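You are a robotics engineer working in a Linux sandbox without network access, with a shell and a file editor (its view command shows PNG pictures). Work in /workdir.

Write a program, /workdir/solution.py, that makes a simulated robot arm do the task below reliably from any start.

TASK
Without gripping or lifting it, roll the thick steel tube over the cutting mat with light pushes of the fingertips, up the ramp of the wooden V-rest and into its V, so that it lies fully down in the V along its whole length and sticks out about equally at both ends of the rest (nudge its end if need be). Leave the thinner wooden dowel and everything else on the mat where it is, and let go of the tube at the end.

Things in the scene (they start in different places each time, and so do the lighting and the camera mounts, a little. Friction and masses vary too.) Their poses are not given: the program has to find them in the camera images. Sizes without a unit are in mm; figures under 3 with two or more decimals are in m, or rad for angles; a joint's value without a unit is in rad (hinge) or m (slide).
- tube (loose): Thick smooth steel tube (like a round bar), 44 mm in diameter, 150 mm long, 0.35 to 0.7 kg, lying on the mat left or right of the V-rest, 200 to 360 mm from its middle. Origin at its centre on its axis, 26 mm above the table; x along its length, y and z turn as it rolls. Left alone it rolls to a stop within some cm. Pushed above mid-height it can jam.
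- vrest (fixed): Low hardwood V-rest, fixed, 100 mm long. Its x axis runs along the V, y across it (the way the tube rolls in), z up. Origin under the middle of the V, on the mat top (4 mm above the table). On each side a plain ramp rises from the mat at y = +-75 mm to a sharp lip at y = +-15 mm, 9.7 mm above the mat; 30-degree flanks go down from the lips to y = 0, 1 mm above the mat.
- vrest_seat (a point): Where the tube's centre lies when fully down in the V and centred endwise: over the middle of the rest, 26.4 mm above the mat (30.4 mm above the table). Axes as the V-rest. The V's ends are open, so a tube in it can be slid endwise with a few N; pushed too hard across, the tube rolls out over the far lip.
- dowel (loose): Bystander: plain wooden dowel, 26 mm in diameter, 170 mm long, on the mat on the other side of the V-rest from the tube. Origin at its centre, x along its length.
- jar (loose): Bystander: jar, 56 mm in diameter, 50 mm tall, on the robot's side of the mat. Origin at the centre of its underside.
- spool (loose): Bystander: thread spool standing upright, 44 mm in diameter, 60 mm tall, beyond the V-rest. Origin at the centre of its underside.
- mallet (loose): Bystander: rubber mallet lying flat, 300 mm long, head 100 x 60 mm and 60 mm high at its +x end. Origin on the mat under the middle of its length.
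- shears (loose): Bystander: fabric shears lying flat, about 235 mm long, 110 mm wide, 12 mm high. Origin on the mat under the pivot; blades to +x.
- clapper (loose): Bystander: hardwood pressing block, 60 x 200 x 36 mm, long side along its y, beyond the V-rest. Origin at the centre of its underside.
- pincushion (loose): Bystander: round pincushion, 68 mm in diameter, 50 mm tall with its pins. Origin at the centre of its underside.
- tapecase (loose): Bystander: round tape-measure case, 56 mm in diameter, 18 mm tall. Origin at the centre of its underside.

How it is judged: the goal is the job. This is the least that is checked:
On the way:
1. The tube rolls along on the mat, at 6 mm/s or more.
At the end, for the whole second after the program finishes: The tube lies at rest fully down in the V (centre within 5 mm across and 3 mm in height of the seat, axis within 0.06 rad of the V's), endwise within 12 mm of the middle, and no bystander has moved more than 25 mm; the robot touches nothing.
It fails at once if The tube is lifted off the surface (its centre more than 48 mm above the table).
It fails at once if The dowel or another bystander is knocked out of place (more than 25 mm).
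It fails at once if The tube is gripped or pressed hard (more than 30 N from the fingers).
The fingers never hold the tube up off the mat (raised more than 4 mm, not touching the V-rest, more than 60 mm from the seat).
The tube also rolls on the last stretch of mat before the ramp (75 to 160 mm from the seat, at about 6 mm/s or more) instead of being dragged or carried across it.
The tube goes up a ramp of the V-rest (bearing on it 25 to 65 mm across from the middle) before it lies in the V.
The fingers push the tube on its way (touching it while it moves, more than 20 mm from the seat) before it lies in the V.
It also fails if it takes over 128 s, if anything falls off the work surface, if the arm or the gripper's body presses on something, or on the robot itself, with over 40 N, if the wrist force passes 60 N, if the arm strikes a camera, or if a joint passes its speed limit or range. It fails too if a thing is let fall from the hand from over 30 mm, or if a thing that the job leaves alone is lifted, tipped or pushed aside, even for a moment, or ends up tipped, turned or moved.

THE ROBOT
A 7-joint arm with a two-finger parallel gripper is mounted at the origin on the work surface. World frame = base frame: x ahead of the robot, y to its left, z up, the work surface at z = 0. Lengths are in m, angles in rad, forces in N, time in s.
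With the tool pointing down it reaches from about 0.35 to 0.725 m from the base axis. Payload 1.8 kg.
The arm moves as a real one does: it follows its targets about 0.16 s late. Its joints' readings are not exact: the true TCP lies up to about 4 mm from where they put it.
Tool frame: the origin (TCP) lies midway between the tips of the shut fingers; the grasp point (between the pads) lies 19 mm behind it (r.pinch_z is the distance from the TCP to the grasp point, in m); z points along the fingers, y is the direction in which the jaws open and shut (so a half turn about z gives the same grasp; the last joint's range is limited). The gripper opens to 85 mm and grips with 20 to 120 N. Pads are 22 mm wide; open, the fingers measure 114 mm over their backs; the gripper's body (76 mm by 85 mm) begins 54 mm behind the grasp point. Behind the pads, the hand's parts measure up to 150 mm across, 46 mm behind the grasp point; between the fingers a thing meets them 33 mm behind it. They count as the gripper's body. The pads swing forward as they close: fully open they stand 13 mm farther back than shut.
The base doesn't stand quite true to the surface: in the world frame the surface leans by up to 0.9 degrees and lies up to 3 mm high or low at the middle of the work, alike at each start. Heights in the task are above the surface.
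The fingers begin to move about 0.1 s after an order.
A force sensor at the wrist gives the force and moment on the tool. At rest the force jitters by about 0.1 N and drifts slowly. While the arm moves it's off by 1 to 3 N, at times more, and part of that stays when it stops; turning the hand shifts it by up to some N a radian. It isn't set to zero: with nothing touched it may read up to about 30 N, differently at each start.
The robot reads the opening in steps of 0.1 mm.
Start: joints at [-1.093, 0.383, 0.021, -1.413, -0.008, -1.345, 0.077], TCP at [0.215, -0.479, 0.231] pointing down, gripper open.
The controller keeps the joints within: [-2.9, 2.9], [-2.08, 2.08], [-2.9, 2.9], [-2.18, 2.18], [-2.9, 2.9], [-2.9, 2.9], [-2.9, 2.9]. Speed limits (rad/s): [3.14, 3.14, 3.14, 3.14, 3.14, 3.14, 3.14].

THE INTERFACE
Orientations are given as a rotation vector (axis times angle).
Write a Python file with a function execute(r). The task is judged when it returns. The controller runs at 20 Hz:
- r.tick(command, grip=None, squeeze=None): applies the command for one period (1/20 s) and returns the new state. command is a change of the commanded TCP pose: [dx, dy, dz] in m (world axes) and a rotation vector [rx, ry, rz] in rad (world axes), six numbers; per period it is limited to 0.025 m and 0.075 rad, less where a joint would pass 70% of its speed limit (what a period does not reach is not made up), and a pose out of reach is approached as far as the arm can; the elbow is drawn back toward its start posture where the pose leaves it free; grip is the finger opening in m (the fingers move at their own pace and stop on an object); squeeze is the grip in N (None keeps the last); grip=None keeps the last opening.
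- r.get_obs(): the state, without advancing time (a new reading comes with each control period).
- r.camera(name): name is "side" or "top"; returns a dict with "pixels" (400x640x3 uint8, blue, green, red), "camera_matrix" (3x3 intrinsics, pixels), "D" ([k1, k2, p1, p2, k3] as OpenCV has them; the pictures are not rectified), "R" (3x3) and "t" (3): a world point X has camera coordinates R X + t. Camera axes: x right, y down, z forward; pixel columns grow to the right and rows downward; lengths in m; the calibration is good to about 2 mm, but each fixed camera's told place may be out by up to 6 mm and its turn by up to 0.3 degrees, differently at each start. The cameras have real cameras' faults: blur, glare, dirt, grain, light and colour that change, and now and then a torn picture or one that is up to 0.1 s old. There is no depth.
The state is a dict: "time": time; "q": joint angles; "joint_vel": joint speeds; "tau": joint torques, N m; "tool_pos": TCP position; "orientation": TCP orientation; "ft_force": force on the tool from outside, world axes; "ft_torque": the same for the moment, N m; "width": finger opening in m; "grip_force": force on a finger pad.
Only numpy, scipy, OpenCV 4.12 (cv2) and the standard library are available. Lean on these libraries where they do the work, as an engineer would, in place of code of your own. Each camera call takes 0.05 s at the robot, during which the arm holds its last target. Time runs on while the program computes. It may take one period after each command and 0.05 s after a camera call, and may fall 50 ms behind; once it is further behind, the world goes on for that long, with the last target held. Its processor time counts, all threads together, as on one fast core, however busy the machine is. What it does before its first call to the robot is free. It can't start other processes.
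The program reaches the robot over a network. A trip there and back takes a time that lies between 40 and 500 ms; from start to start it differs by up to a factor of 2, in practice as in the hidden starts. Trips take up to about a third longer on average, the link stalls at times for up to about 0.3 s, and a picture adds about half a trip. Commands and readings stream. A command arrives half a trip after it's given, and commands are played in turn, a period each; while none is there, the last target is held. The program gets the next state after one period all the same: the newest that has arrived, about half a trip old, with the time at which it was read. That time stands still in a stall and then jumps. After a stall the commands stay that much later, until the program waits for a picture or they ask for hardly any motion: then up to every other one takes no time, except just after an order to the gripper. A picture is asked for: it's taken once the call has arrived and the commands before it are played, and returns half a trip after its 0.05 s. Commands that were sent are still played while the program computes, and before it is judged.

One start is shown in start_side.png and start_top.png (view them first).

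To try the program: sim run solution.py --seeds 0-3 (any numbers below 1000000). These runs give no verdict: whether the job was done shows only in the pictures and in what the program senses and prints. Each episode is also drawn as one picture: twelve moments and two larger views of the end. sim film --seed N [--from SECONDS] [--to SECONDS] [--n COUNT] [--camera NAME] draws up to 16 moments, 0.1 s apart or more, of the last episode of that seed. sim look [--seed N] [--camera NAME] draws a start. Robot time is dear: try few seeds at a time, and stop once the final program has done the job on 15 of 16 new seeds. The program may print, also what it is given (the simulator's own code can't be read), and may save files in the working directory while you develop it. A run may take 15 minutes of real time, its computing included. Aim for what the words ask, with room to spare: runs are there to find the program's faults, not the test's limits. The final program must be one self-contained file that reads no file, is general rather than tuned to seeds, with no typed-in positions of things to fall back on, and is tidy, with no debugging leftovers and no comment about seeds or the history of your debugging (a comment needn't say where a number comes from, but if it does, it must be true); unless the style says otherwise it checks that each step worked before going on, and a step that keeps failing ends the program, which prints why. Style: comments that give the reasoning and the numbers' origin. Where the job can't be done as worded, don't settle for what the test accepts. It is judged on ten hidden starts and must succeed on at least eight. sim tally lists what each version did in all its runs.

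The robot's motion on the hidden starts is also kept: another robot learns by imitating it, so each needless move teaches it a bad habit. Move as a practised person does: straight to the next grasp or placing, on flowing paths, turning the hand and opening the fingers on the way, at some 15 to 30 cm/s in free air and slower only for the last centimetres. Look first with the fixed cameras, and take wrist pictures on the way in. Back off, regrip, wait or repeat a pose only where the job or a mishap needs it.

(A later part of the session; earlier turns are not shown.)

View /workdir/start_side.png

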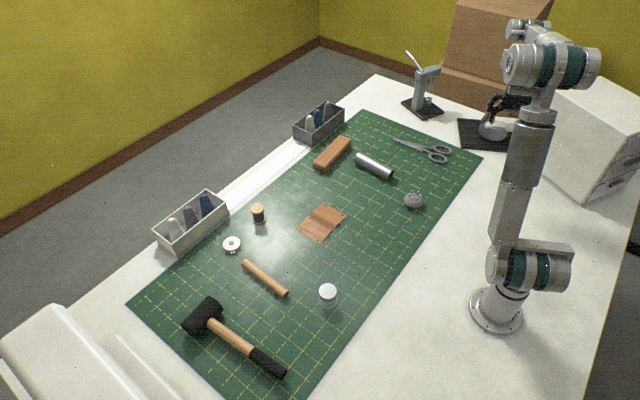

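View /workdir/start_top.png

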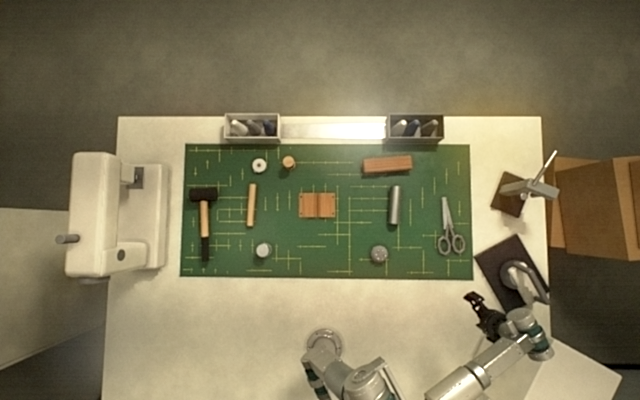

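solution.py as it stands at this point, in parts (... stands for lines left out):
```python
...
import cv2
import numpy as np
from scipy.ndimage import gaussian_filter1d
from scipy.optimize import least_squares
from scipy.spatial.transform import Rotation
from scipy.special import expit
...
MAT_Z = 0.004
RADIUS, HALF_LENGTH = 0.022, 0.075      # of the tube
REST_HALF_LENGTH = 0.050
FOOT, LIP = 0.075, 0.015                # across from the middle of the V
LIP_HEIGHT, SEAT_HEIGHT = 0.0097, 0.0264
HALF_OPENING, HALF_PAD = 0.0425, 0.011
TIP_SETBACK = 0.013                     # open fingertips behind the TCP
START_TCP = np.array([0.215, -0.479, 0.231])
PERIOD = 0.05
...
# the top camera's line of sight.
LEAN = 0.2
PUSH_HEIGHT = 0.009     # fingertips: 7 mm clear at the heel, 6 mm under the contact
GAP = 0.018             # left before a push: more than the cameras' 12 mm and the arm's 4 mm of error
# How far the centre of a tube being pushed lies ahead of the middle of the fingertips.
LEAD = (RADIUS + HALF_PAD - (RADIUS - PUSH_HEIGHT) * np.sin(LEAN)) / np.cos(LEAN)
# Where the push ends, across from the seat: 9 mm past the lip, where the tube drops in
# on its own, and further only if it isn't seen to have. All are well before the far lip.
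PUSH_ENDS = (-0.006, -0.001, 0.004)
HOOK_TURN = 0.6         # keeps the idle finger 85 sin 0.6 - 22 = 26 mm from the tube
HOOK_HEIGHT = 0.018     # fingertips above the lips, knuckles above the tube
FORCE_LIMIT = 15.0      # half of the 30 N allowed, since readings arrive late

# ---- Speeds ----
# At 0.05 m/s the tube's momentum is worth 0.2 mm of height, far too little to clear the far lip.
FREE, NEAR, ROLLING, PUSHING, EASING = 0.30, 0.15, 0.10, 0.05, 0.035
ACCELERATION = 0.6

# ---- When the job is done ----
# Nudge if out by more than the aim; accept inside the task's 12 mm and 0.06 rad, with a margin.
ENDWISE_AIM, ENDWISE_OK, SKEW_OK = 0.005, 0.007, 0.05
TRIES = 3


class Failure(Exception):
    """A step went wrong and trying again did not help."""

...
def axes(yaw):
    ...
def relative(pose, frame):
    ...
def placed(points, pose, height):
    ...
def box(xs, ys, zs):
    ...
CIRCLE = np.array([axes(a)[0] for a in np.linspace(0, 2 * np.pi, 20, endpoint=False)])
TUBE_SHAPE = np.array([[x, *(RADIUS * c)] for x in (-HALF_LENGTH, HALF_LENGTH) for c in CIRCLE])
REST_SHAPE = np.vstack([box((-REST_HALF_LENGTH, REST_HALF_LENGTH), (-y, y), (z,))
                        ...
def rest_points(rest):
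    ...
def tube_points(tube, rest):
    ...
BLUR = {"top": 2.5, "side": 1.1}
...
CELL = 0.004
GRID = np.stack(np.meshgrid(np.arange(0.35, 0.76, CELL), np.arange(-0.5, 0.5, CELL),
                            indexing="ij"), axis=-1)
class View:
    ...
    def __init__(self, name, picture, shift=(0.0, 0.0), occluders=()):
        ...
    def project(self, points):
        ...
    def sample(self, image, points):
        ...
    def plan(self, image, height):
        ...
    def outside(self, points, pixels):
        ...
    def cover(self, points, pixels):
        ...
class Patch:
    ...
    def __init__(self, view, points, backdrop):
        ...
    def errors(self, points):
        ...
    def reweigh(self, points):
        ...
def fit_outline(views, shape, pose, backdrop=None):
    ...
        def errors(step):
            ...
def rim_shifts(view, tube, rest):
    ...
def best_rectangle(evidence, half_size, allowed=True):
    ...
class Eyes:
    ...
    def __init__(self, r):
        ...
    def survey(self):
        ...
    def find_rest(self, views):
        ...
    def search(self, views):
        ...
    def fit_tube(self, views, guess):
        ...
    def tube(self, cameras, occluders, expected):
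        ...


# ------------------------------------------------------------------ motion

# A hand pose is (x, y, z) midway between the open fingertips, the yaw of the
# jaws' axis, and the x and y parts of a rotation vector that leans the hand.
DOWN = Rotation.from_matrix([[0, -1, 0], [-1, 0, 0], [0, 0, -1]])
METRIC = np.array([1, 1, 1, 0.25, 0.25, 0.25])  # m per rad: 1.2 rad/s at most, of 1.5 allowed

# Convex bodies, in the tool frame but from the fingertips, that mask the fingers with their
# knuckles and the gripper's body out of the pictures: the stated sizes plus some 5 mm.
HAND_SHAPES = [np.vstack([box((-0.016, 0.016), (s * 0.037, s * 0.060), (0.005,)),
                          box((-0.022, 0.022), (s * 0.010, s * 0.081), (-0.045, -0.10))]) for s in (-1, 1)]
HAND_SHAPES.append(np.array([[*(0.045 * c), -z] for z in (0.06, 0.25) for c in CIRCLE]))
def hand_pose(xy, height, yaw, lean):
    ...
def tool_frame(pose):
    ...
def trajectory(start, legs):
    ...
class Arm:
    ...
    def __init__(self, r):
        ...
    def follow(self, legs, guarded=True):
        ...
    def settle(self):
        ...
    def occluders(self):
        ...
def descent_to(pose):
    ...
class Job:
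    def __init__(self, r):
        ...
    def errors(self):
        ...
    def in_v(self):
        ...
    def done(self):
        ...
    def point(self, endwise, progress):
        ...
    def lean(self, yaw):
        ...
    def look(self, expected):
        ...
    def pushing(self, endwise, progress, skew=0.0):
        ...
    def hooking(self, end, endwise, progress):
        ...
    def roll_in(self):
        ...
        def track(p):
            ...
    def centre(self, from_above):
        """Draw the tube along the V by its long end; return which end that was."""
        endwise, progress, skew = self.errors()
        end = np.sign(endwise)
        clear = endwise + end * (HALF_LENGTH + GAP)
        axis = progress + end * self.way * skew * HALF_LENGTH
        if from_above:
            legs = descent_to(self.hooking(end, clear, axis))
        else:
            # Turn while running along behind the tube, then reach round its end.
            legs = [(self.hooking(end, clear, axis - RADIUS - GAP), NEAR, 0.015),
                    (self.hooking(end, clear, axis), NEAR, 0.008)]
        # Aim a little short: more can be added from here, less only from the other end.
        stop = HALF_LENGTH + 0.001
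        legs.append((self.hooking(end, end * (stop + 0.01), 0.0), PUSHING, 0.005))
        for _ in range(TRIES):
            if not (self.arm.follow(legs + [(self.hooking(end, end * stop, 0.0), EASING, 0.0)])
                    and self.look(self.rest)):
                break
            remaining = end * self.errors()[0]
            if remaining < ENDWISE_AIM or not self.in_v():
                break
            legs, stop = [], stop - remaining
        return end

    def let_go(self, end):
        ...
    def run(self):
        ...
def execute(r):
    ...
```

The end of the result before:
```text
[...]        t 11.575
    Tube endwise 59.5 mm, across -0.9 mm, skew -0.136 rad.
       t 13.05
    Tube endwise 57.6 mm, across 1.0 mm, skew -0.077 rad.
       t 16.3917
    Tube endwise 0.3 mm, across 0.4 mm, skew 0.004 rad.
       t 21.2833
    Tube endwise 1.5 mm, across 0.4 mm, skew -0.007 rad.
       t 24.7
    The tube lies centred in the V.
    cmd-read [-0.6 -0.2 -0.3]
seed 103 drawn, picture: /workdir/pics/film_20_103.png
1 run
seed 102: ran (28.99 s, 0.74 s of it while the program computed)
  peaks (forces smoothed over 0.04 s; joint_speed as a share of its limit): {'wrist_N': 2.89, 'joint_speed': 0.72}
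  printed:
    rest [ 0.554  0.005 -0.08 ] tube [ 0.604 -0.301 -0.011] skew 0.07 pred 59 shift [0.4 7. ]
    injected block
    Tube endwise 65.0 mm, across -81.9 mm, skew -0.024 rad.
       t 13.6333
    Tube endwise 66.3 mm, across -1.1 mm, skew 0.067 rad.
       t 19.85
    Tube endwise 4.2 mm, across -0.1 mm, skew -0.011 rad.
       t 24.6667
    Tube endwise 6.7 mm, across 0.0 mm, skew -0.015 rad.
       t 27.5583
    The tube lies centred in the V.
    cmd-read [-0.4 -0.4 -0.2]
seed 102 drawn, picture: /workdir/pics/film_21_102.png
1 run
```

```bash
cd /workdir; python3 - <<'E'
import pickle,numpy as np
np.set_printoptions(precision=2,suppress=True,linewidth=200)
log=pickle.load(open('data/r_554_005.pkl','rb'))[0]
cs=np.cumsum([c[:3] for c,o in log],0)+[.215,-.479,.231]
for i,(c,o) in enumerate(log):
    if (abs(o['joint_vel']).max()>1.1 or 20<o['time']<23) and i%2==0:print(round(o['time'],2),(o['tool_pos']*1e3).round(),o['q'],o['joint_vel'])
E
```

View /workdir/v.png

```text
20.1 [617. -31.  10.] [-0.18  0.78  0.15 -1.38  0.12 -1.    1.51] [-0.  0. -0. -0.  0. -0.  0.]
20.2 [617. -31.  10.] [-0.18  0.78  0.15 -1.38  0.12 -1.    1.51] [-0. -0. -0. -0. -0.  0.  0.]
20.29 [617. -31.  10.] [-0.18  0.78  0.15 -1.38  0.12 -1.    1.51] [-0.02 -0.    0.   -0.   -0.   -0.02 -0.08]
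20.39 [616. -34.  11.] [-0.18  0.78  0.15 -1.37  0.11 -1.    1.5 ] [-0.06 -0.    0.05  0.07 -0.06 -0.08 -0.18]
20.5 [621. -37.  13.] [-0.19  0.78  0.16 -1.36  0.11 -1.01  1.47] [-0.09  0.08  0.12  0.16 -0.08 -0.05 -0.35]
20.6 [627. -40.  13.] [-0.2   0.79  0.17 -1.34  0.09 -1.02  1.43] [-0.11  0.1   0.13  0.2  -0.14 -0.1  -0.43]
20.68 [631. -43.  13.] [-0.21  0.8   0.18 -1.33  0.08 -1.03  1.39] [-0.11  0.1   0.13  0.21 -0.14 -0.12 -0.46]
20.8 [638. -47.  13.] [-0.22  0.81  0.2  -1.3   0.07 -1.04  1.33] [-0.1   0.11  0.13  0.22 -0.14 -0.13 -0.48]
20.88 [642. -49.  13.] [-0.23  0.82  0.21 -1.28  0.06 -1.05  1.3 ] [-0.1   0.11  0.13  0.22 -0.14 -0.13 -0.49]
21.0 [649. -54.  13.] [-0.24  0.84  0.22 -1.26  0.04 -1.07  1.24] [-0.09  0.11  0.13  0.23 -0.13 -0.13 -0.49]
21.09 [654. -57.  13.] [-0.25  0.85  0.23 -1.23  0.03 -1.08  1.19] [-0.08  0.12  0.13  0.24 -0.13 -0.14 -0.49]
21.18 [659. -60.  13.] [-0.26  0.86  0.25 -1.21  0.02 -1.09  1.15] [-0.08  0.12  0.12  0.24 -0.13 -0.14 -0.5 ]
21.3 [665. -64.  14.] [-0.27  0.87  0.26 -1.18  0.   -1.11  1.09] [-0.07  0.12  0.09  0.25 -0.12 -0.14 -0.5 ]
21.4 [670. -70.  13.] [-0.27  0.88  0.26 -1.16 -0.01 -1.12  1.04] [-0.05  0.11  0.03  0.22 -0.1  -0.12 -0.43]
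21.49 [674. -75.  13.] [-0.28  0.89  0.27 -1.14 -0.02 -1.13  1.01] [-0.07  0.07  0.06  0.15  0.04 -0.08 -0.28]
21.6 [677. -78.  13.] [-0.28  0.9   0.27 -1.13 -0.04 -1.14  0.99] [ 0.09  0.04  0.01  0.07 -0.08 -0.   -0.07]
21.67 [678. -69.  13.] [-0.27  0.9   0.27 -1.13 -0.03 -1.14  0.99] [ 0.19  0.02  0.04  0.01  0.04  0.   -0.  ]
21.79 [681. -44.  13.] [-0.24  0.9   0.28 -1.13 -0.01 -1.14  1.  ] [ 0.22  0.    0.08 -0.   -0.21  0.02  0.09]
21.9 [683. -27.  12.] [-0.22  0.9   0.28 -1.13 -0.01 -1.12  1.01] [ 0.14 -0.02 -0.12 -0.14  0.7   0.18  0.1 ]
21.99 [676. -21.  10.] [-0.21  0.89  0.28 -1.15 -0.   -1.12  1.01] [ 0.01 -0.11 -0.12 -0.22 -0.1   0.1   0.  ]
22.08 [672. -29.  10.] [-0.21  0.88  0.26 -1.17 -0.   -1.1   1.01] [ 0.01 -0.12 -0.25 -0.22  0.06  0.2  -0.04]
22.19 [667. -38.  11.] [-0.22  0.87  0.25 -1.2  -0.   -1.09  1.  ] [-0.06 -0.11 -0.1  -0.21  0.25  0.11 -0.04]
22.28 [662. -37.  11.] [-0.22  0.86  0.25 -1.22  0.01 -1.08  1.  ] [-0.01 -0.11 -0.02 -0.21  0.42  0.14 -0.05]
22.4 [658. -31.  12.] [-0.22  0.85  0.25 -1.24  0.02 -1.07  1.  ] [ 0.05 -0.11 -0.07 -0.2   0.1   0.08 -0.08]
22.5 [652. -29.  12.] [-0.21  0.84  0.24 -1.26  0.03 -1.06  0.99] [ 0.04 -0.1  -0.07 -0.19  0.02  0.12 -0.06]
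22.59 [648. -29.  12.] [-0.21  0.83  0.23 -1.28  0.03 -1.05  0.99] [ 0.   -0.09 -0.04 -0.2   0.03  0.09 -0.06]
22.69 [643. -30.  12.] [-0.21  0.82  0.23 -1.3   0.04 -1.04  0.98] [-0.01 -0.09 -0.05 -0.19  0.06  0.1  -0.06]
22.78 [638. -30.  12.] [-0.21  0.81  0.23 -1.31  0.04 -1.03  0.98] [-0.02 -0.1  -0.05 -0.19  0.05  0.1  -0.05]
22.88 [633. -32.  12.] [-0.22  0.8   0.22 -1.33  0.05 -1.02  0.97] [-0.02 -0.09 -0.05 -0.2   0.03  0.09 -0.06]
22.99 [626. -33.  11.] [-0.22  0.79  0.21 -1.36  0.05 -1.01  0.97] [ 0.02 -0.09 -0.04 -0.18  0.08  0.1  -0.06]
```

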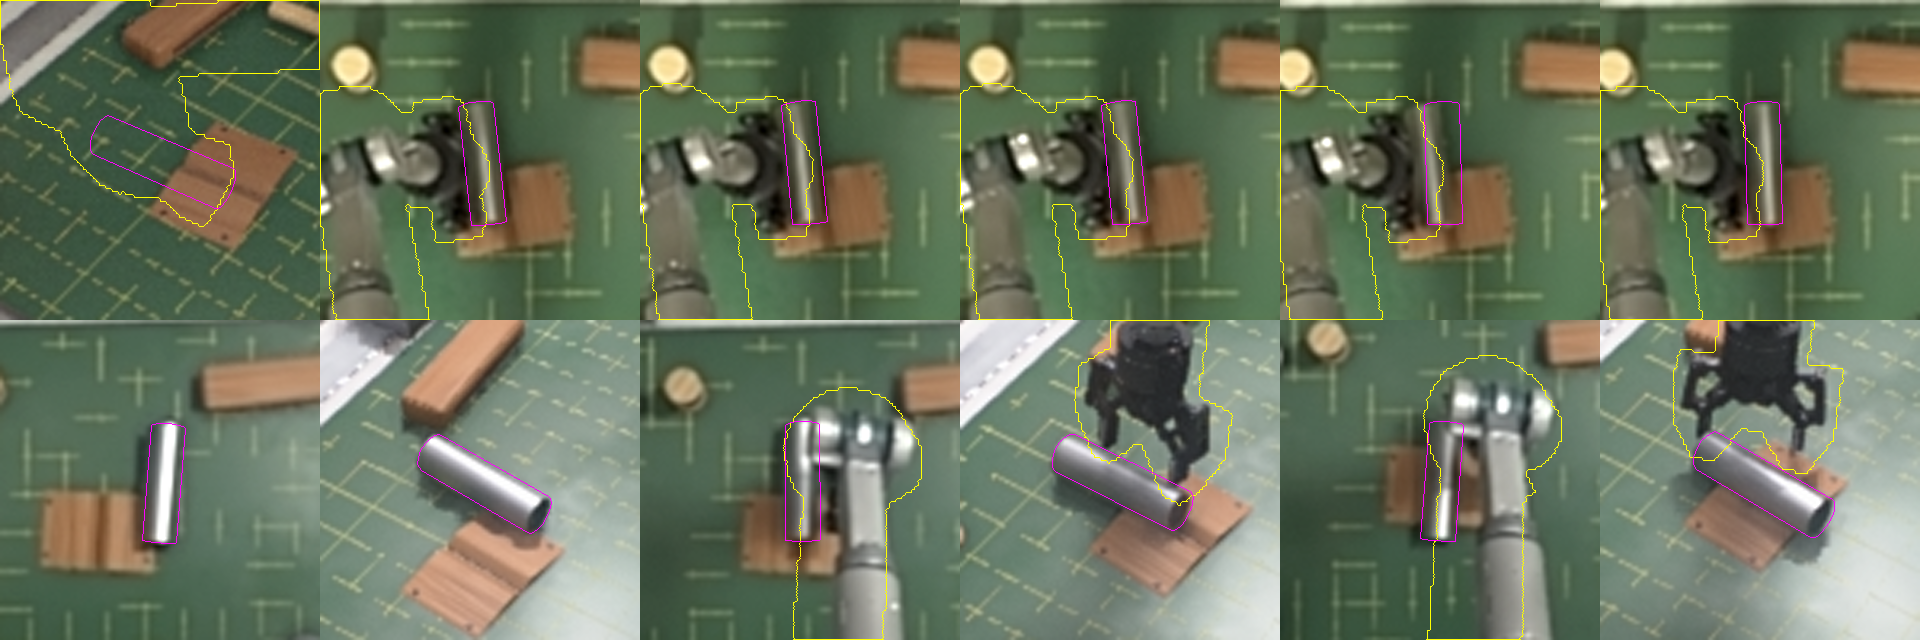

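```bash
cd /workdir; python3 - <<'E'
import pickle,numpy as np
np.set_printoptions(precision=2,suppress=True,linewidth=200)
log=pickle.load(open('data/r_554_005.pkl','rb'))[0]
v=np.array([abs(o['joint_vel']).max() for c,o in log]);k=v.argmax()
print(np.sort(v)[-6:])
for i in range(k-14,k+6):c,o=log[i];print(round(o['time'],2),c*1e3,(o['tool_pos']*1e3).round(),o['joint_vel'])
E
```

```text
[0.77 0.77 0.78 0.79 0.79 0.8 ]
14.18 [ 10.51   9.41  -3.2    5.45  -0.   -14.19] [ 217. -479.  231.] [ 0.04 -0.    0.01 -0.04 -0.02  0.05  0.16]
14.23 [ 10.52   9.41  -3.2    5.45   0.07 -14.19] [ 217. -478.  230.] [ 0.13  0.   -0.   -0.09 -0.16  0.02  0.21]
14.26 [ 10.52   9.41  -3.2    5.46   0.15 -14.18] [ 218. -477.  229.] [ 0.15 -0.01 -0.01 -0.1   0.04  0.05  0.24]
14.3 [ 10.52   9.41  -3.2    5.46   0.23 -14.18] [ 222. -473.  228.] [ 0.2  -0.02  0.03 -0.14  0.12  0.04  0.32]
14.35 [ 10.52   9.41  -3.19   5.47   0.3  -14.18] [ 229. -468.  226.] [ 0.26 -0.03  0.04 -0.15  0.09  0.08  0.38]
14.43 [ 10.52   9.41  -3.19   5.48   0.38 -14.17] [ 240. -458.  222.] [ 0.31 -0.04  0.03 -0.17 -0.02  0.08  0.52]
14.47 [ 10.52   9.41  -3.19   5.48   0.45 -14.17] [ 246. -453.  221.] [ 0.35 -0.04  0.03 -0.18  0.02  0.08  0.6 ]
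14.53 [ 10.52   9.41  -3.19   5.49   0.53 -14.16] [ 254. -446.  218.] [ 0.39 -0.03  0.05 -0.19  0.08  0.09  0.67]
14.57 [ 10.52   9.41  -3.19   5.49   0.6  -14.16] [ 264. -437.  215.] [ 0.4  -0.02  0.06 -0.17  0.12  0.09  0.65]
14.63 [ 10.52   9.41  -3.19   5.5    0.68 -14.15] [ 275. -427.  212.] [ 0.44 -0.01  0.05 -0.16 -0.01  0.09  0.69]
14.68 [ 10.52   9.41  -3.19   5.51   0.76 -14.15] [ 285. -419.  210.] [ 0.42  0.    0.06 -0.15  0.11  0.09  0.73]
14.73 [ 10.52   9.41  -3.19   5.51   0.83 -14.14] [ 295. -410.  207.] [ 0.44 -0.    0.07 -0.15  0.05  0.1   0.76]
14.77 [ 10.52   9.41  -3.19   5.52   0.91 -14.13] [ 302. -404.  205.] [ 0.44 -0.    0.07 -0.13  0.06  0.09  0.77]
14.83 [ 10.52   9.41  -3.19   5.52   0.98 -14.13] [ 316. -392.  202.] [ 0.45  0.01  0.07 -0.1   0.08  0.09  0.78]
14.87 [ 10.52   9.41  -3.19   5.53   1.06 -14.12] [ 323. -385.  200.] [ 0.46  0.03  0.07 -0.09  0.06  0.1   0.8 ]
14.93 [ 10.52   9.41  -3.19   5.53   1.13 -14.11] [ 337. -373.  197.] [ 0.45  0.07  0.08 -0.07  0.1   0.09  0.79]
14.98 [ 10.52   9.41  -3.19   5.54   1.21 -14.1 ] [ 348. -363.  194.] [ 0.46  0.09  0.08 -0.04  0.06  0.09  0.79]
15.03 [ 10.52   9.41  -3.19   5.55   1.28 -14.09] [ 359. -353.  190.] [ 0.43  0.1   0.08 -0.02  0.13  0.09  0.77]
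15.07 [ 10.52   9.41  -3.19   5.55   1.36 -14.08] [ 367. -345.  188.] [ 0.44  0.12  0.08 -0.    0.03  0.08  0.76]
15.12 [ 10.52   9.41  -3.19   5.56   1.43 -14.07] [ 378. -336.  185.] [ 0.43  0.13  0.08 -0.    0.06  0.08  0.76]
```

```bash
cd /workdir; python3 - <<'E'
import pickle,numpy as np,glob
np.set_printoptions(precision=2,suppress=True,linewidth=200)
for f in glob.glob('data/r_*.pkl'):
    log=pickle.load(open(f,'rb'))[0];t=np.array([o['time'] for c,o in log]);v=np.array([o['joint_vel'] for c,o in log])
    print(f,abs(v).max(0)/3.14,[(round(t[i],1),round(t[i+1]-t[i],2)) for i in np.where(np.diff(t)>.13)[0]])
log=pickle.load(open('data/r_554_005.pkl','rb'))[0]
for c,o in log:
    if o['time']<5 or 9.7<o['time']<12.5:print(round(o['time'],2),(c*1e3).round(1),(o['tool_pos']*1e3).round(),o['joint_vel'])
E
```

```text
data/r_550_000.pkl [0.22 0.18 0.08 0.29 0.1  0.13 0.34] [(np.float64(9.6), np.float64(1.07)), (np.float64(14.1), np.float64(1.08))]
data/r_554_005.pkl [0.15 0.16 0.08 0.22 0.22 0.12 0.25] [(np.float64(4.1), np.float64(0.15)), (np.float64(11.7), np.float64(0.23)), (np.float64(12.5), np.float64(1.15)), (np.float64(18.8), np.float64(1.14)), (np.float64(23.6), np.float64(1.12))]
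data/r_583_005.pkl [0.13 0.12 0.06 0.13 0.14 0.12 0.31] [(np.float64(7.8), np.float64(1.23)), (np.float64(11.9), np.float64(1.13))]
data/r_590_031.pkl [0.19 0.17 0.08 0.26 0.08 0.14 0.35] [(np.float64(0.0), np.float64(0.83)), (np.float64(8.4), np.float64(0.77)), (np.float64(13.6), np.float64(0.74)), (np.float64(14.7), np.float64(0.82))]
data/r_558_020.pkl [0.21 0.18 0.07 0.28 0.14 0.13 0.35] [(np.float64(9.4), np.float64(0.73)), (np.float64(10.9), np.float64(0.69)), (np.float64(12.4), np.float64(0.72)), (np.float64(15.2), np.float64(1.3)), (np.float64(18.2), np.float64(0.27)), (np.float64(20.5), np.float64(0.82))]
data/r_595_034.pkl [0.22 0.17 0.08 0.26 0.09 0.11 0.35] [(np.float64(8.7), np.float64(1.17)), (np.float64(11.7), np.float64(0.16)), (np.float64(14.3), np.float64(1.15))]
data/r_565_025.pkl [0.12 0.14 0.08 0.17 0.06 0.11 0.25] [(np.float64(6.4), np.float64(0.21)), (np.float64(8.3), np.float64(1.22)), (np.float64(12.9), np.float64(1.12))]
data/r_548_030.pkl [0.12 0.15 0.04 0.19 0.15 0.13 0.24] [(np.float64(0.0), np.float64(0.91)), (np.float64(7.3), np.float64(0.99)), (np.float64(11.9), np.float64(0.92)), (np.float64(13.2), np.float64(0.82))]
1.22 [ 0.8  0.3 -0.2  0.4  0.  -0.8] [ 220. -478.  231.] [ 0.  0. -0.  0.  0.  0.  0.]
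1.27 [ 1.9  0.6 -0.6  1.   0.  -2.1] [ 220. -477.  231.] [ 0.    0.    0.   -0.    0.01  0.   -0.  ]
1.3 [ 3.3  1.1 -1.   1.7  0.  -3.7] [ 220. -477.  231.] [ 0. -0.  0. -0.  0. -0. -0.]
1.37 [ 4.6  1.5 -1.4  2.4  0.1 -5.1] [ 220. -477.  231.] [-0.   -0.   -0.   -0.   -0.01  0.    0.  ]
1.42 [ 5.9  2.  -1.8  3.1  0.1 -6.6] [ 220. -477.  231.] [ 0.   -0.   -0.   -0.    0.01  0.   -0.  ]
1.47 [ 7.2  2.4 -2.2  3.7  0.1 -8.1] [ 220. -477.  231.] [ 0.  0. -0.  0.  0.  0.  0.]
1.51 [ 8.5  2.9 -2.6  4.4  0.2 -9.5] [ 220. -477.  231.] [-0.    0.   -0.    0.   -0.01 -0.   -0.  ]
1.57 [  9.8   3.3  -3.    5.1   0.3 -11. ] [ 220. -478.  231.] [-0.  0. -0.  0. -0. -0. -0.]
1.62 [ 11.1   3.8  -3.4   5.8   0.4 -12.5] [ 220. -477.  231.] [ 0.01  0.    0.   -0.   -0.02 -0.    0.05]
1.66 [ 12.4   4.2  -3.8   6.5   0.5 -13.9] [ 220. -477.  231.] [ 0.02 -0.   -0.    0.01 -0.   -0.01  0.1 ]
1.7 [ 13.1   4.4  -4.    6.8   0.7 -14.7] [ 221. -477.  231.] [ 0.03 -0.    0.    0.02  0.01 -0.    0.16]
1.77 [ 13.1   4.4  -4.    6.8   0.8 -14.7] [ 222. -477.  231.] [ 0.1   0.05 -0.04  0.03 -0.04 -0.03  0.25]
1.81 [ 13.1   4.4  -4.    6.8   0.9 -14.7] [ 224. -476.  230.] [ 0.16  0.08 -0.02  0.03 -0.04 -0.05  0.31]
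1.87 [ 13.1   4.4  -4.    6.8   1.  -14.7] [ 230. -473.  228.] [0.22 0.1  0.03 0.03 0.02 0.01 0.42]
1.92 [ 13.1   4.4  -4.    6.8   1.1 -14.7] [ 237. -471.  226.] [ 0.26  0.13  0.08  0.07 -0.    0.    0.47]
1.96 [ 13.1   4.4  -4.    6.8   1.1 -14.7] [ 246. -469.  223.] [0.28 0.15 0.07 0.08 0.13 0.01 0.55]
2.0 [ 13.1   4.4  -4.    6.8   1.2 -14.7] [ 254. -466.  221.] [ 0.32  0.18  0.08  0.09 -0.02 -0.01  0.59]
2.05 [ 13.1   4.4  -4.    6.8   1.3 -14.7] [ 264. -463.  218.] [0.31 0.19 0.07 0.12 0.05 0.01 0.62]
2.1 [ 13.1   4.4  -4.    6.8   1.4 -14.6] [ 275. -460.  214.] [ 0.34  0.22  0.08  0.14 -0.01 -0.01  0.66]
2.15 [ 13.1   4.4  -4.    6.8   1.5 -14.6] [ 287. -456.  211.] [0.36 0.24 0.08 0.17 0.06 0.01 0.69]
2.22 [ 13.1   4.4  -4.    6.8   1.6 -14.6] [ 305. -451.  206.] [ 0.37  0.27  0.09  0.2   0.06 -0.04  0.71]
2.27 [ 13.1   4.4  -4.    6.8   1.7 -14.6] [ 318. -446.  202.] [ 0.37  0.28  0.09  0.23  0.04 -0.04  0.71]
2.3 [ 13.1   4.4  -4.    6.8   1.8 -14.6] [ 327. -443.  199.] [ 0.37  0.29  0.09  0.25  0.04 -0.05  0.71]
2.37 [ 13.1   4.4  -4.    6.8   1.9 -14.6] [ 344. -437.  194.] [ 0.37  0.31  0.09  0.28  0.05 -0.06  0.71]
2.41 [ 13.1   4.4  -4.    6.8   2.  -14.6] [ 356. -434.  190.] [ 0.36  0.32  0.09  0.31  0.04 -0.07  0.7 ]
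2.47 [ 13.1   4.4  -4.    6.8   2.1 -14.6] [ 371. -428.  186.] [ 0.36  0.34  0.09  0.34  0.05 -0.08  0.69]
2.5 [ 13.1   4.4  -4.    6.8   2.2 -14.6] [ 380. -425.  183.] [ 0.36  0.35  0.09  0.35  0.05 -0.09  0.69]
2.57 [ 13.1   4.4  -4.    6.8   2.3 -14.5] [ 398. -419.  178.] [ 0.35  0.36  0.1   0.39  0.04 -0.1   0.68]
2.61 [ 13.1   4.4  -4.    6.8   2.4 -14.5] [ 410. -414.  174.] [ 0.32  0.37  0.1   0.41  0.1  -0.11  0.68]
2.67 [ 13.1   4.4  -4.    6.8   2.5 -14.5] [ 425. -409.  170.] [ 0.31  0.39  0.1   0.44 -0.01 -0.12  0.66]
2.7 [ 12.4   4.2  -4.3   6.4   2.5 -13.8] [ 433. -407.  167.] [ 0.3   0.39  0.1   0.46  0.03 -0.13  0.66]
2.74 [ 10.9   3.7  -4.7   5.7   2.3 -12.1] [ 444. -403.  164.] [ 0.3   0.41  0.1   0.49  0.04 -0.15  0.66]
2.82 [  9.6   3.3  -5.2   5.    2.  -10.6] [ 464. -397.  158.] [ 0.29  0.42  0.11  0.53  0.03 -0.17  0.65]
2.86 [ 8.4  2.8 -5.8  4.3  1.8 -9.2] [ 475. -393.  154.] [ 0.29  0.44  0.12  0.56  0.03 -0.18  0.64]
2.92 [ 6.9  2.3 -6.3  3.6  1.5 -7.6] [ 490. -388.  149.] [ 0.28  0.45  0.12  0.6   0.01 -0.2   0.64]
2.96 [ 5.4  1.8 -6.7  2.8  1.2 -5.9] [ 501. -384.  146.] [ 0.27  0.47  0.13  0.63  0.01 -0.22  0.64]
3.02 [ 3.9  1.3 -7.   2.   0.9 -4.3] [ 517. -379.  141.] [ 0.27  0.48  0.13  0.68 -0.   -0.24  0.63]
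3.07 [ 2.5  0.8 -7.4  1.3  0.6 -2.8] [ 530. -375.  137.] [ 0.26  0.49  0.14  0.7  -0.   -0.25  0.61]
3.12 [ 1.2  0.4 -7.8  0.6  0.3 -1.3] [ 543. -370.  133.] [ 0.25  0.49  0.14  0.69  0.01 -0.24  0.58]
3.15 [ 0.1  0.  -8.8  0.1  0.  -0.1] [ 551. -367.  130.] [ 0.23  0.48  0.14  0.67  0.   -0.22  0.55]
3.22 [  0.    0.  -10.3   0.    0.    0. ] [ 566. -361.  124.] [ 0.2   0.45  0.13  0.59 -0.03 -0.17  0.47]
3.27 [  0.    0.  -10.6   0.    0.    0. ] [ 575. -358.  118.] [ 0.17  0.42  0.11  0.51 -0.04 -0.11  0.4 ]
3.31 [ 0.   0.  -9.1  0.   0.   0. ] [ 582. -356.  113.] [ 0.15  0.39  0.1   0.43 -0.04 -0.07  0.35]
3.36 [ 0.   0.  -7.8  0.   0.   0. ] [ 589. -353.  107.] [ 0.12  0.34  0.08  0.32 -0.03  0.    0.28]
3.42 [ 0.   0.  -7.5  0.   0.   0. ] [ 595. -350.   99.] [ 0.09  0.28  0.06  0.18 -0.02  0.05  0.18]
3.47 [ 0.   0.  -6.7  0.   0.   0. ] [ 599. -349.   92.] [ 0.05  0.24  0.04  0.07 -0.01  0.16  0.11]
3.51 [ 0.   0.2 -5.2 -0.   0.  -0.1] [ 601. -348.   86.] [ 0.03  0.21  0.02 -0.01 -0.01  0.2   0.06]
3.57 [ 0.   1.2 -3.6 -0.   0.  -0.4] [ 604. -349.   77.] [ 0.    0.17  0.   -0.07 -0.03  0.29  0.01]
3.59 [ 0.   2.3 -2.4 -0.   0.  -0.7] [ 605. -349.   73.] [-0.    0.16 -0.   -0.12 -0.05  0.29  0.  ]
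3.67 [ 0.   3.5 -1.3 -0.   0.  -1.1] [ 606. -350.   60.] [-0.01  0.16  0.   -0.19  0.01  0.34 -0.  ]
3.72 [ 0.   4.8 -0.2 -0.   0.  -1.6] [ 606. -349.   51.] [-0.    0.16  0.   -0.19  0.01  0.33 -0.03]
3.76 [ 0.   5.   0.  -0.   0.  -1.6] [ 606. -349.   43.] [ 0.01  0.15 -0.   -0.17 -0.03  0.32 -0.03]
3.78 [ 0.   5.   0.  -0.   0.  -1.6] [ 607. -349.   39.] [ 0.01  0.15 -0.   -0.17 -0.02  0.31 -0.03]
3.87 [ 0.   5.   0.  -0.   0.  -1.6] [ 607. -348.   26.] [ 0.01  0.13  0.   -0.16 -0.    0.26 -0.04]
3.92 [ 0.   5.   0.  -0.   0.  -1.6] [ 607. -347.   19.] [-0.    0.1  -0.   -0.16  0.04  0.23 -0.02]
3.94 [ 0.   5.   0.  -0.   0.  -1.6] [ 607. -346.   16.] [-0.    0.08 -0.   -0.16 -0.02  0.22 -0.01]
3.98 [ 0.   5.   0.  -0.   0.  -1.6] [ 606. -346.   12.] [-0.    0.04 -0.   -0.17 -0.04  0.2  -0.  ]
4.07 [ 0.   5.   0.  -0.   0.  -1.6] [ 604. -344.    6.] [ 0.01 -0.01 -0.02 -0.21  0.    0.2   0.06]
4.11 [ 0.   5.   0.  -0.   0.  -1.6] [ 603. -343.    3.] [ 0.01 -0.01 -0.03 -0.27  0.03  0.19  0.08]
4.11 [ 0.   5.   0.  -0.   0.  -1.6] [ 603. -343.    3.] [ 0.01 -0.01 -0.03 -0.27  0.03  0.19  0.08]
4.11 [ 0.   5.   0.  -0.   0.  -1.6] [ 603. -343.    3.] [ 0.01 -0.01 -0.03 -0.27  0.03  0.19  0.08]
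4.26 [ 0.   5.   0.  -0.   0.  -1.6] [ 601. -333.   -1.] [ 0.14 -0.15 -0.04 -0.28  0.16  0.19  0.12]
4.3 [ 0.   5.   0.  -0.   0.  -1.6] [ 602. -326.   -0.] [ 0.13 -0.16 -0.02 -0.29  0.31  0.18  0.12]
4.37 [ 0.   5.   0.  -0.   0.  -1.6] [ 603. -318.    0.] [ 0.15 -0.15 -0.05 -0.27 -0.01  0.16  0.31]
4.41 [ 0.   5.   0.  -0.   0.  -1.6] [ 603. -314.    1.] [ 0.14 -0.12 -0.02 -0.22  0.02  0.13  0.14]
4.47 [ 0.   5.   0.  -0.  -0.  -1.6] [ 605. -308.    1.] [ 0.12 -0.11 -0.02 -0.22  0.13  0.13  0.06]
4.52 [ 0.   5.   0.  -0.  -0.  -1.6] [ 606. -302.    2.] [ 0.11 -0.11 -0.02 -0.23  0.2   0.14  0.05]
4.57 [ 0.   5.   0.  -0.  -0.  -1.6] [ 606. -296.    2.] [ 0.12 -0.11 -0.02 -0.24  0.02  0.15  0.14]
4.61 [ 0.   5.   0.  -0.  -0.  -1.6] [ 606. -293.    2.] [ 0.13 -0.12 -0.02 -0.25 -0.08  0.15  0.14]
4.66 [ 0.   5.   0.  -0.  -0.  -1.6] [ 606. -288.    2.] [ 0.09 -0.12 -0.02 -0.24  0.14  0.15  0.14]
4.72 [ 0.   5.   0.   0.  -0.  -1.6] [ 606. -283.    2.] [ 0.11 -0.12 -0.03 -0.24 -0.02  0.16  0.14]
4.75 [ 0.   5.   0.   0.  -0.  -1.6] [ 605. -280.    2.] [ 0.1  -0.12 -0.03 -0.24  0.07  0.15  0.14]
4.8 [ 0.   5.   0.   0.  -0.  -1.6] [ 605. -276.    2.] [ 0.11 -0.11 -0.02 -0.24  0.03  0.15  0.14]
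4.84 [ 0.   5.   0.   0.  -0.  -1.6] [ 605. -272.    2.] [ 0.11 -0.11 -0.02 -0.23  0.03  0.15  0.14]
4.9 [ 0.   5.   0.   0.  -0.  -1.6] [ 605. -267.    2.] [ 0.12 -0.11 -0.02 -0.23  0.05  0.15  0.13]
4.96 [ 0.   5.   0.   0.  -0.  -1.6] [ 605. -261.    2.] [ 0.12 -0.11 -0.02 -0.22  0.04  0.14  0.14]
4.99 [ 0.   5.   0.   0.  -0.  -1.6] [ 605. -258.    2.] [ 0.13 -0.11 -0.02 -0.22  0.04  0.14  0.14]
9.76 [-2.7 -2.4  7.1 -1.5 -0.6  3.5] [ 604. -136.    4.] [-0.05 -0.    0.02  0.06 -0.01 -0.11 -0.04]
9.82 [-3.6 -3.1  6.3 -1.9 -0.8  4.6] [ 604. -137.    6.] [-0.05 -0.02  0.    0.06 -0.05 -0.14 -0.02]
9.87 [-4.6 -4.   5.6 -2.5 -1.   5.9] [ 602. -140.    8.] [-0.06 -0.09  0.    0.07 -0.   -0.19 -0.  ]
9.9 [-5.7 -4.9  4.9 -3.  -1.3  7.3] [ 602. -141.   12.] [-0.06 -0.14  0.    0.09  0.05 -0.22  0.  ]
9.96 [-7.  -6.1  4.2 -3.7 -1.5  9. ] [ 602. -143.   20.] [-0.05 -0.19  0.    0.12 -0.03 -0.28  0.04]
10.0 [-8.1 -7.   3.3 -4.3 -1.7 10.4] [ 602. -144.   27.] [-0.05 -0.22  0.01  0.14  0.02 -0.32  0.05]
10.06 [-9.2 -8.   3.4 -4.9 -1.9 11.8] [ 602. -146.   37.] [-0.01 -0.23  0.01  0.14 -0.07 -0.34  0.04]
10.12 [-10.2  -8.8   3.8  -5.4  -2.   13.1] [ 602. -145.   48.] [-0.02 -0.23  0.02  0.11  0.11 -0.32  0.  ]
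10.16 [-10.5  -9.1   3.9  -5.6  -2.   13.4] [ 602. -145.   56.] [ 0.   -0.23  0.    0.07 -0.09 -0.29 -0.  ]
10.21 [-10.5  -9.1   3.9  -5.6  -1.9  13.4] [ 600. -146.   64.] [-0.01 -0.24  0.    0.02  0.02 -0.26 -0.08]
10.27 [-10.5  -9.1   3.9  -5.6  -1.9  13.5] [ 598. -145.   73.] [-0.09 -0.24  0.01 -0.    0.18 -0.21 -0.15]
10.31 [-10.5  -9.1   3.9  -5.6  -1.8  13.5] [ 597. -147.   79.] [-0.11 -0.25 -0.   -0.02 -0.19 -0.14 -0.2 ]
10.36 [-10.5  -9.1   3.9  -5.6  -1.7  13.5] [ 593. -154.   86.] [-0.18 -0.27 -0.03 -0.14 -0.07 -0.13 -0.27]
10.4 [-10.5  -9.1   3.9  -5.6  -1.6  13.5] [ 588. -158.   90.] [-0.19 -0.27 -0.04 -0.22  0.03 -0.09 -0.33]
10.46 [-10.5  -9.1   3.9  -5.6  -1.6  13.5] [ 580. -164.   95.] [-0.22 -0.28 -0.04 -0.28  0.01 -0.03 -0.41]
10.5 [-10.5  -9.1   3.9  -5.6  -1.5  13.5] [ 574. -169.   99.] [-0.25 -0.3  -0.05 -0.31 -0.03 -0.02 -0.47]
10.57 [-10.5  -9.1   3.9  -5.5  -1.4  13.5] [ 562. -180.  104.] [-0.29 -0.32 -0.07 -0.34 -0.06 -0.   -0.55]
10.62 [-10.5  -9.1   3.9  -5.5  -1.4  13.5] [ 552. -189.  108.] [-0.32 -0.33 -0.08 -0.34 -0.05 -0.   -0.58]
10.63 [-10.5  -9.1   3.9  -5.5  -1.3  13.5] [ 549. -192.  109.] [-0.32 -0.33 -0.08 -0.34 -0.05 -0.01 -0.59]
10.72 [-10.5  -9.1   3.9  -5.5  -1.2  13.5] [ 532. -207.  116.] [-0.34 -0.32 -0.08 -0.32 -0.04 -0.02 -0.63]
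10.77 [-10.5  -9.1   3.9  -5.5  -1.1  13.6] [ 522. -216.  120.] [-0.34 -0.31 -0.08 -0.3  -0.05 -0.02 -0.64]
10.81 [-10.5  -9.1   3.9  -5.5  -1.1  13.6] [ 513. -224.  123.] [-0.35 -0.31 -0.08 -0.29 -0.05 -0.03 -0.65]
10.87 [-10.5  -9.1   3.9  -5.5  -1.   13.6] [ 501. -234.  128.] [-0.35 -0.29 -0.09 -0.26 -0.05 -0.04 -0.66]
10.89 [-10.5  -9.1   3.9  -5.5  -0.9  13.6] [ 496. -239.  130.] [-0.36 -0.29 -0.09 -0.25 -0.05 -0.04 -0.66]
10.96 [-10.5  -9.1   3.9  -5.5  -0.8  13.6] [ 482. -251.  135.] [-0.36 -0.27 -0.09 -0.22 -0.06 -0.05 -0.67]
10.98 [-10.5  -9.1   3.9  -5.5  -0.8  13.6] [ 477. -255.  137.] [-0.36 -0.27 -0.09 -0.21 -0.06 -0.06 -0.68]
11.06 [-10.5  -9.1   3.9  -5.5  -0.7  13.6] [ 461. -269.  143.] [-0.37 -0.25 -0.09 -0.18 -0.06 -0.07 -0.69]
11.12 [-10.5  -9.1   3.9  -5.5  -0.6  13.6] [ 449. -280.  147.] [-0.38 -0.24 -0.09 -0.15 -0.06 -0.07 -0.7 ]
11.17 [-10.5  -9.1   3.9  -5.5  -0.6  13.6] [ 438. -289.  151.] [-0.38 -0.22 -0.09 -0.13 -0.06 -0.08 -0.7 ]
11.2 [-10.5  -9.1   3.9  -5.5  -0.5  13.6] [ 431. -295.  154.] [-0.38 -0.22 -0.1  -0.12 -0.06 -0.08 -0.71]
11.27 [-10.5  -9.1   3.9  -5.5  -0.4  13.6] [ 418. -307.  159.] [-0.39 -0.2  -0.1  -0.09 -0.07 -0.09 -0.72]
11.3 [-10.5  -9.1   3.9  -5.5  -0.3  13.6] [ 411. -313.  162.] [-0.39 -0.19 -0.09 -0.07 -0.07 -0.09 -0.72]
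11.37 [-10.5  -9.1   3.9  -5.5  -0.3  13.6] [ 397. -325.  167.] [-0.4  -0.17 -0.1  -0.04 -0.07 -0.1  -0.73]
11.42 [-10.5  -9.1   3.9  -5.5  -0.2  13.6] [ 386. -334.  171.] [-0.41 -0.16 -0.09 -0.02 -0.07 -0.1  -0.73]
11.47 [-10.5  -9.1   3.9  -5.5  -0.1  13.6] [ 376. -343.  175.] [-0.41 -0.15 -0.09 -0.   -0.07 -0.11 -0.74]
11.51 [-9.8 -8.5  3.7 -5.1 -0.  12.8] [ 367. -351.  178.] [-0.41 -0.14 -0.09 -0.   -0.07 -0.11 -0.74]
11.57 [-8.8 -7.6  3.3 -4.6  0.  11.4] [ 354. -361.  182.] [-0.42 -0.12 -0.09  0.   -0.07 -0.11 -0.75]
11.6 [-7.8 -6.7  2.9 -4.1  0.1 10.1] [ 347. -366.  184.] [-0.42 -0.11 -0.09  0.   -0.07 -0.12 -0.75]
11.66 [-6.7 -5.8  2.5 -3.5  0.1  8.7] [ 334. -376.  188.] [-0.43 -0.09 -0.08  0.06 -0.05 -0.12 -0.75]
11.72 [-5.7 -4.9  2.1 -3.   0.1  7.4] [ 322. -386.  192.] [-0.43 -0.07 -0.08  0.1  -0.07 -0.12 -0.76]
11.73 [-4.6 -4.   1.7 -2.4  0.1  6.1] [ 318. -389.  193.] [-0.43 -0.07 -0.08  0.11 -0.07 -0.12 -0.76]
11.73 [-3.6 -3.1  1.4 -1.9  0.1  4.7] [ 318. -389.  193.] [-0.43 -0.07 -0.08  0.11 -0.07 -0.12 -0.76]
11.73 [-2.6 -2.2  1.  -1.3  0.1  3.4] [ 318. -389.  193.] [-0.43 -0.07 -0.08  0.11 -0.07 -0.12 -0.76]
11.73 [-1.5 -1.3  0.5 -0.8  0.   1.9] [ 318. -389.  193.] [-0.43 -0.07 -0.08  0.11 -0.07 -0.12 -0.76]
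11.97 [-0.6 -0.5  0.2 -0.3  0.   0.8] [ 270. -431.  211.] [-0.43 -0.   -0.06  0.2  -0.06 -0.13 -0.71]
12.01 [0. 0. 0. 0. 0. 0.] [ 262. -438.  214.] [-0.42  0.   -0.05  0.19 -0.04 -0.12 -0.65]
12.06 [0. 0. 0. 0. 0. 0.] [ 252. -446.  217.] [-0.41 -0.   -0.03  0.15 -0.06 -0.08 -0.46]
12.08 [0. 0. 0. 0. 0. 0.] [ 247. -450.  219.] [-0.2   0.01 -0.22  0.11 -0.17 -0.05 -0.36]
12.16 [0. 0. 0. 0. 0. 0.] [ 235. -457.  222.] [-0.15  0.01  0.02  0.09 -0.13 -0.15 -0.28]
12.22 [0. 0. 0. 0. 0. 0.] [ 235. -457.  223.] [-0.18 -0.01  0.17  0.11  0.13 -0.1  -0.29]
12.25 [0. 0. 0. 0. 0. 0.] [ 236. -458.  225.] [ 0.04  0.04 -0.14  0.17  0.19  0.07 -0.52]
12.32 [0. 0. 0. 0. 0. 0.] [ 237. -462.  228.] [-0.2  -0.   -0.02  0.12  0.18 -0.1  -0.3 ]
12.37 [0. 0. 0. 0. 0. 0.] [ 229. -467.  230.] [-0.2   0.02 -0.03  0.11 -0.38 -0.08 -0.29]
12.41 [0. 0. 0. 0. 0. 0.] [ 223. -471.  231.] [-0.27  0.02 -0.01  0.11  0.11 -0.02 -0.23]
12.47 [0. 0. 0. 0. 0. 0.] [ 218. -475.  232.] [-0.11  0.03  0.    0.05 -0.33 -0.04 -0.15]
```

```bash
cd /workdir; python3 - <<'E'
s=open('/workdir/solution.py').read()
def R(a,b):
    global s
    assert a in s,a
    s=s.replace(a,b,1)
R("= 0.30, 0.15, 0.10, 0.05, 0.035\nACCELERATION = 0.6","= 0.25, 0.14, 0.10, 0.05, 0.035\nACCELERATION = 0.5")
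R("# At 0.05 m/s the","# A stall of the link stops the arm dead and jolts the wrist, hence a moderate top speed.\n# At 0.05 m/s the")
R("# m per rad: 1.2 rad/s at most, of 1.5 allowed","# m per rad: 1 rad/s at top speed, of 1.5 allowed")
R("(self.hooking(end, clear, axis), NEAR, 0.008)]","(self.hooking(end, clear, axis), 0.07, 0.012)]     # gently, or the arm swings on")
R("0.005, 0.007, 0.05","0.005, 0.008, 0.05")
R("# on its own, and further only if it isn't seen to have. All are well before the far lip.","# on its own; the others follow only if it isn't seen to. All are well before the far lip.")
open('/workdir/solution.py','w').write(s)
E
awk 'length>120' solution.py; sim run solution.py --seeds 200-203
```

```text
seed 200: ran (18.17 s, 0.28 s of it while the program computed)
  peaks (forces smoothed over 0.04 s; joint_speed as a share of its limit): {'wrist_N': 3.39, 'joint_speed': 0.53}
  printed:
    Tube endwise -25.9 mm, across -1.0 mm, skew 0.013 rad.
    Tube endwise -2.7 mm, across -0.5 mm, skew 0.012 rad.
    Tube endwise -4.5 mm, across -0.7 mm, skew -0.020 rad.
    The tube lies centred in the V.
seed 201: ran (19.35 s, 0.24 s of it while the program computed)
  peaks (forces smoothed over 0.04 s; joint_speed as a share of its limit): {'wrist_N': 3.84, 'joint_speed': 0.32}
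  printed:
    Tube endwise -15.9 mm, across -2.7 mm, skew -0.015 rad.
    Tube endwise 1.3 mm, across -1.7 mm, skew -0.015 rad.
    Tube endwise 2.0 mm, across -0.7 mm, skew -0.021 rad.
    The tube lies centred in the V.
seed 202: ran (16.92 s, 0.35 s of it while the program computed)
  peaks (forces smoothed over 0.04 s; joint_speed as a share of its limit): {'wrist_N': 2.73, 'joint_speed': 0.55}
  printed:
    Tube endwise -21.2 mm, across -0.9 mm, skew -0.014 rad.
    Tube endwise 1.6 mm, across -0.9 mm, skew 0.002 rad.
    Tube endwise 1.1 mm, across -0.5 mm, skew -0.014 rad.
    The tube lies centred in the V.
seed 203: ran (19.72 s, 0.28 s of it while the program computed)
  peaks (forces smoothed over 0.04 s; joint_speed as a share of its limit): {'wrist_N': 3.04, 'joint_speed': 0.5}
  printed:
    Tube endwise -46.7 mm, across -1.6 mm, skew -0.007 rad.
    Tube endwise -2.1 mm, across -1.0 mm, skew -0.035 rad.
    Tube endwise -2.1 mm, across -0.6 mm, skew -0.025 rad.
    The tube lies centred in the V.
seed 200 drawn, picture: /workdir/pics/film_25_200.png
seed 201 drawn, picture: /workdir/pics/film_25_201.png
seed 202 drawn, picture: /workdir/pics/film_25_202.png
seed 203 drawn, picture: /workdir/pics/film_25_203.png
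4 run
```

View /workdir/pics/film_25_203.png

```bash
cd /workdir; sim film --seed 202 --from 3.5 --to 14.5 --n 16 --camera side
```

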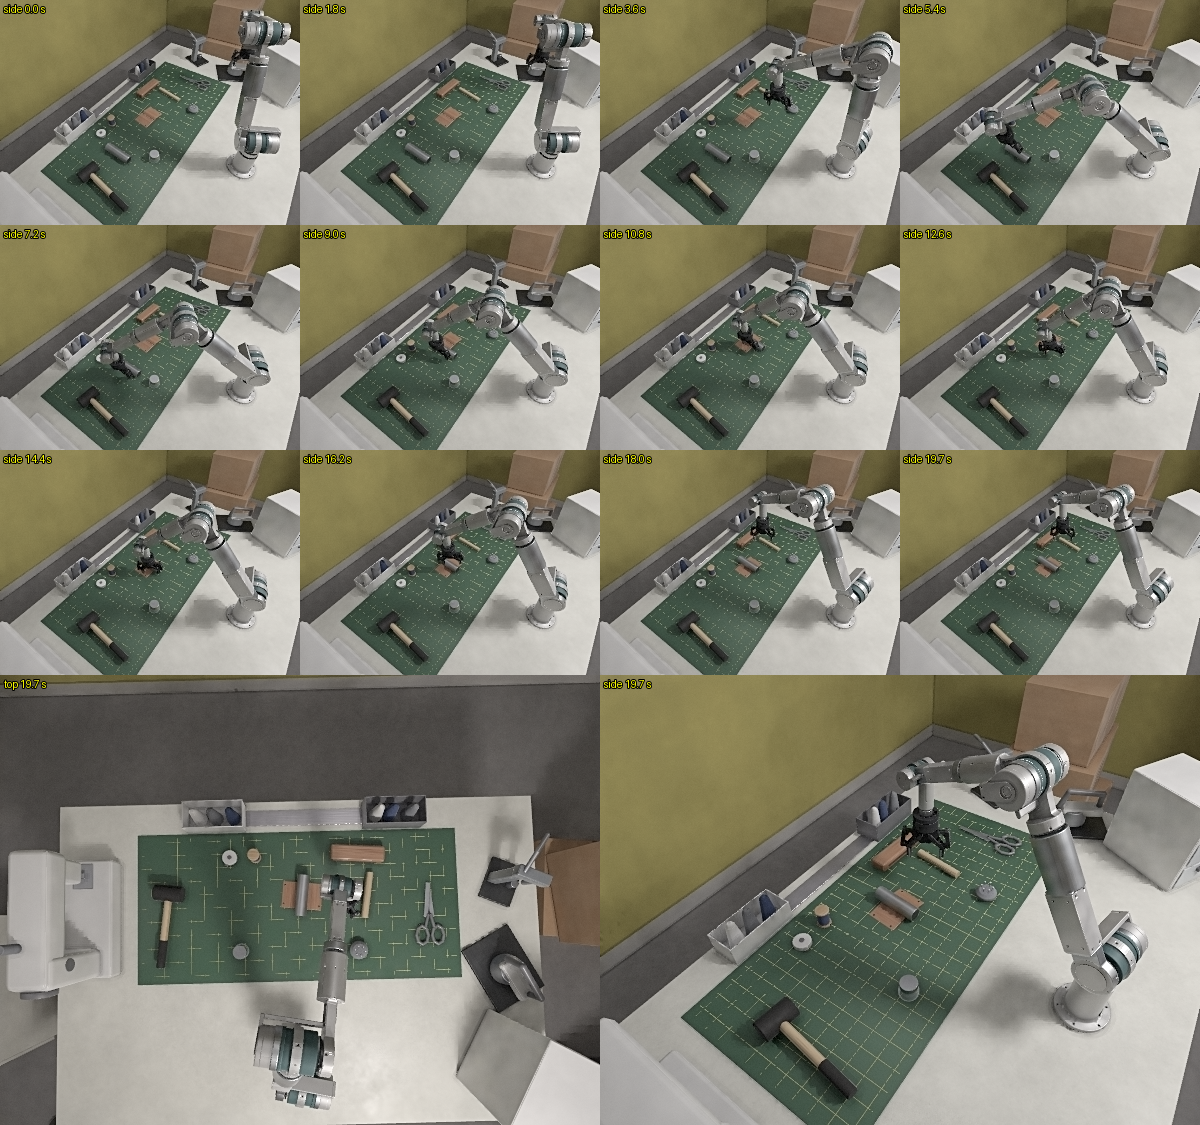

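```text
picture: /workdir/pics/part_2_202.png
```

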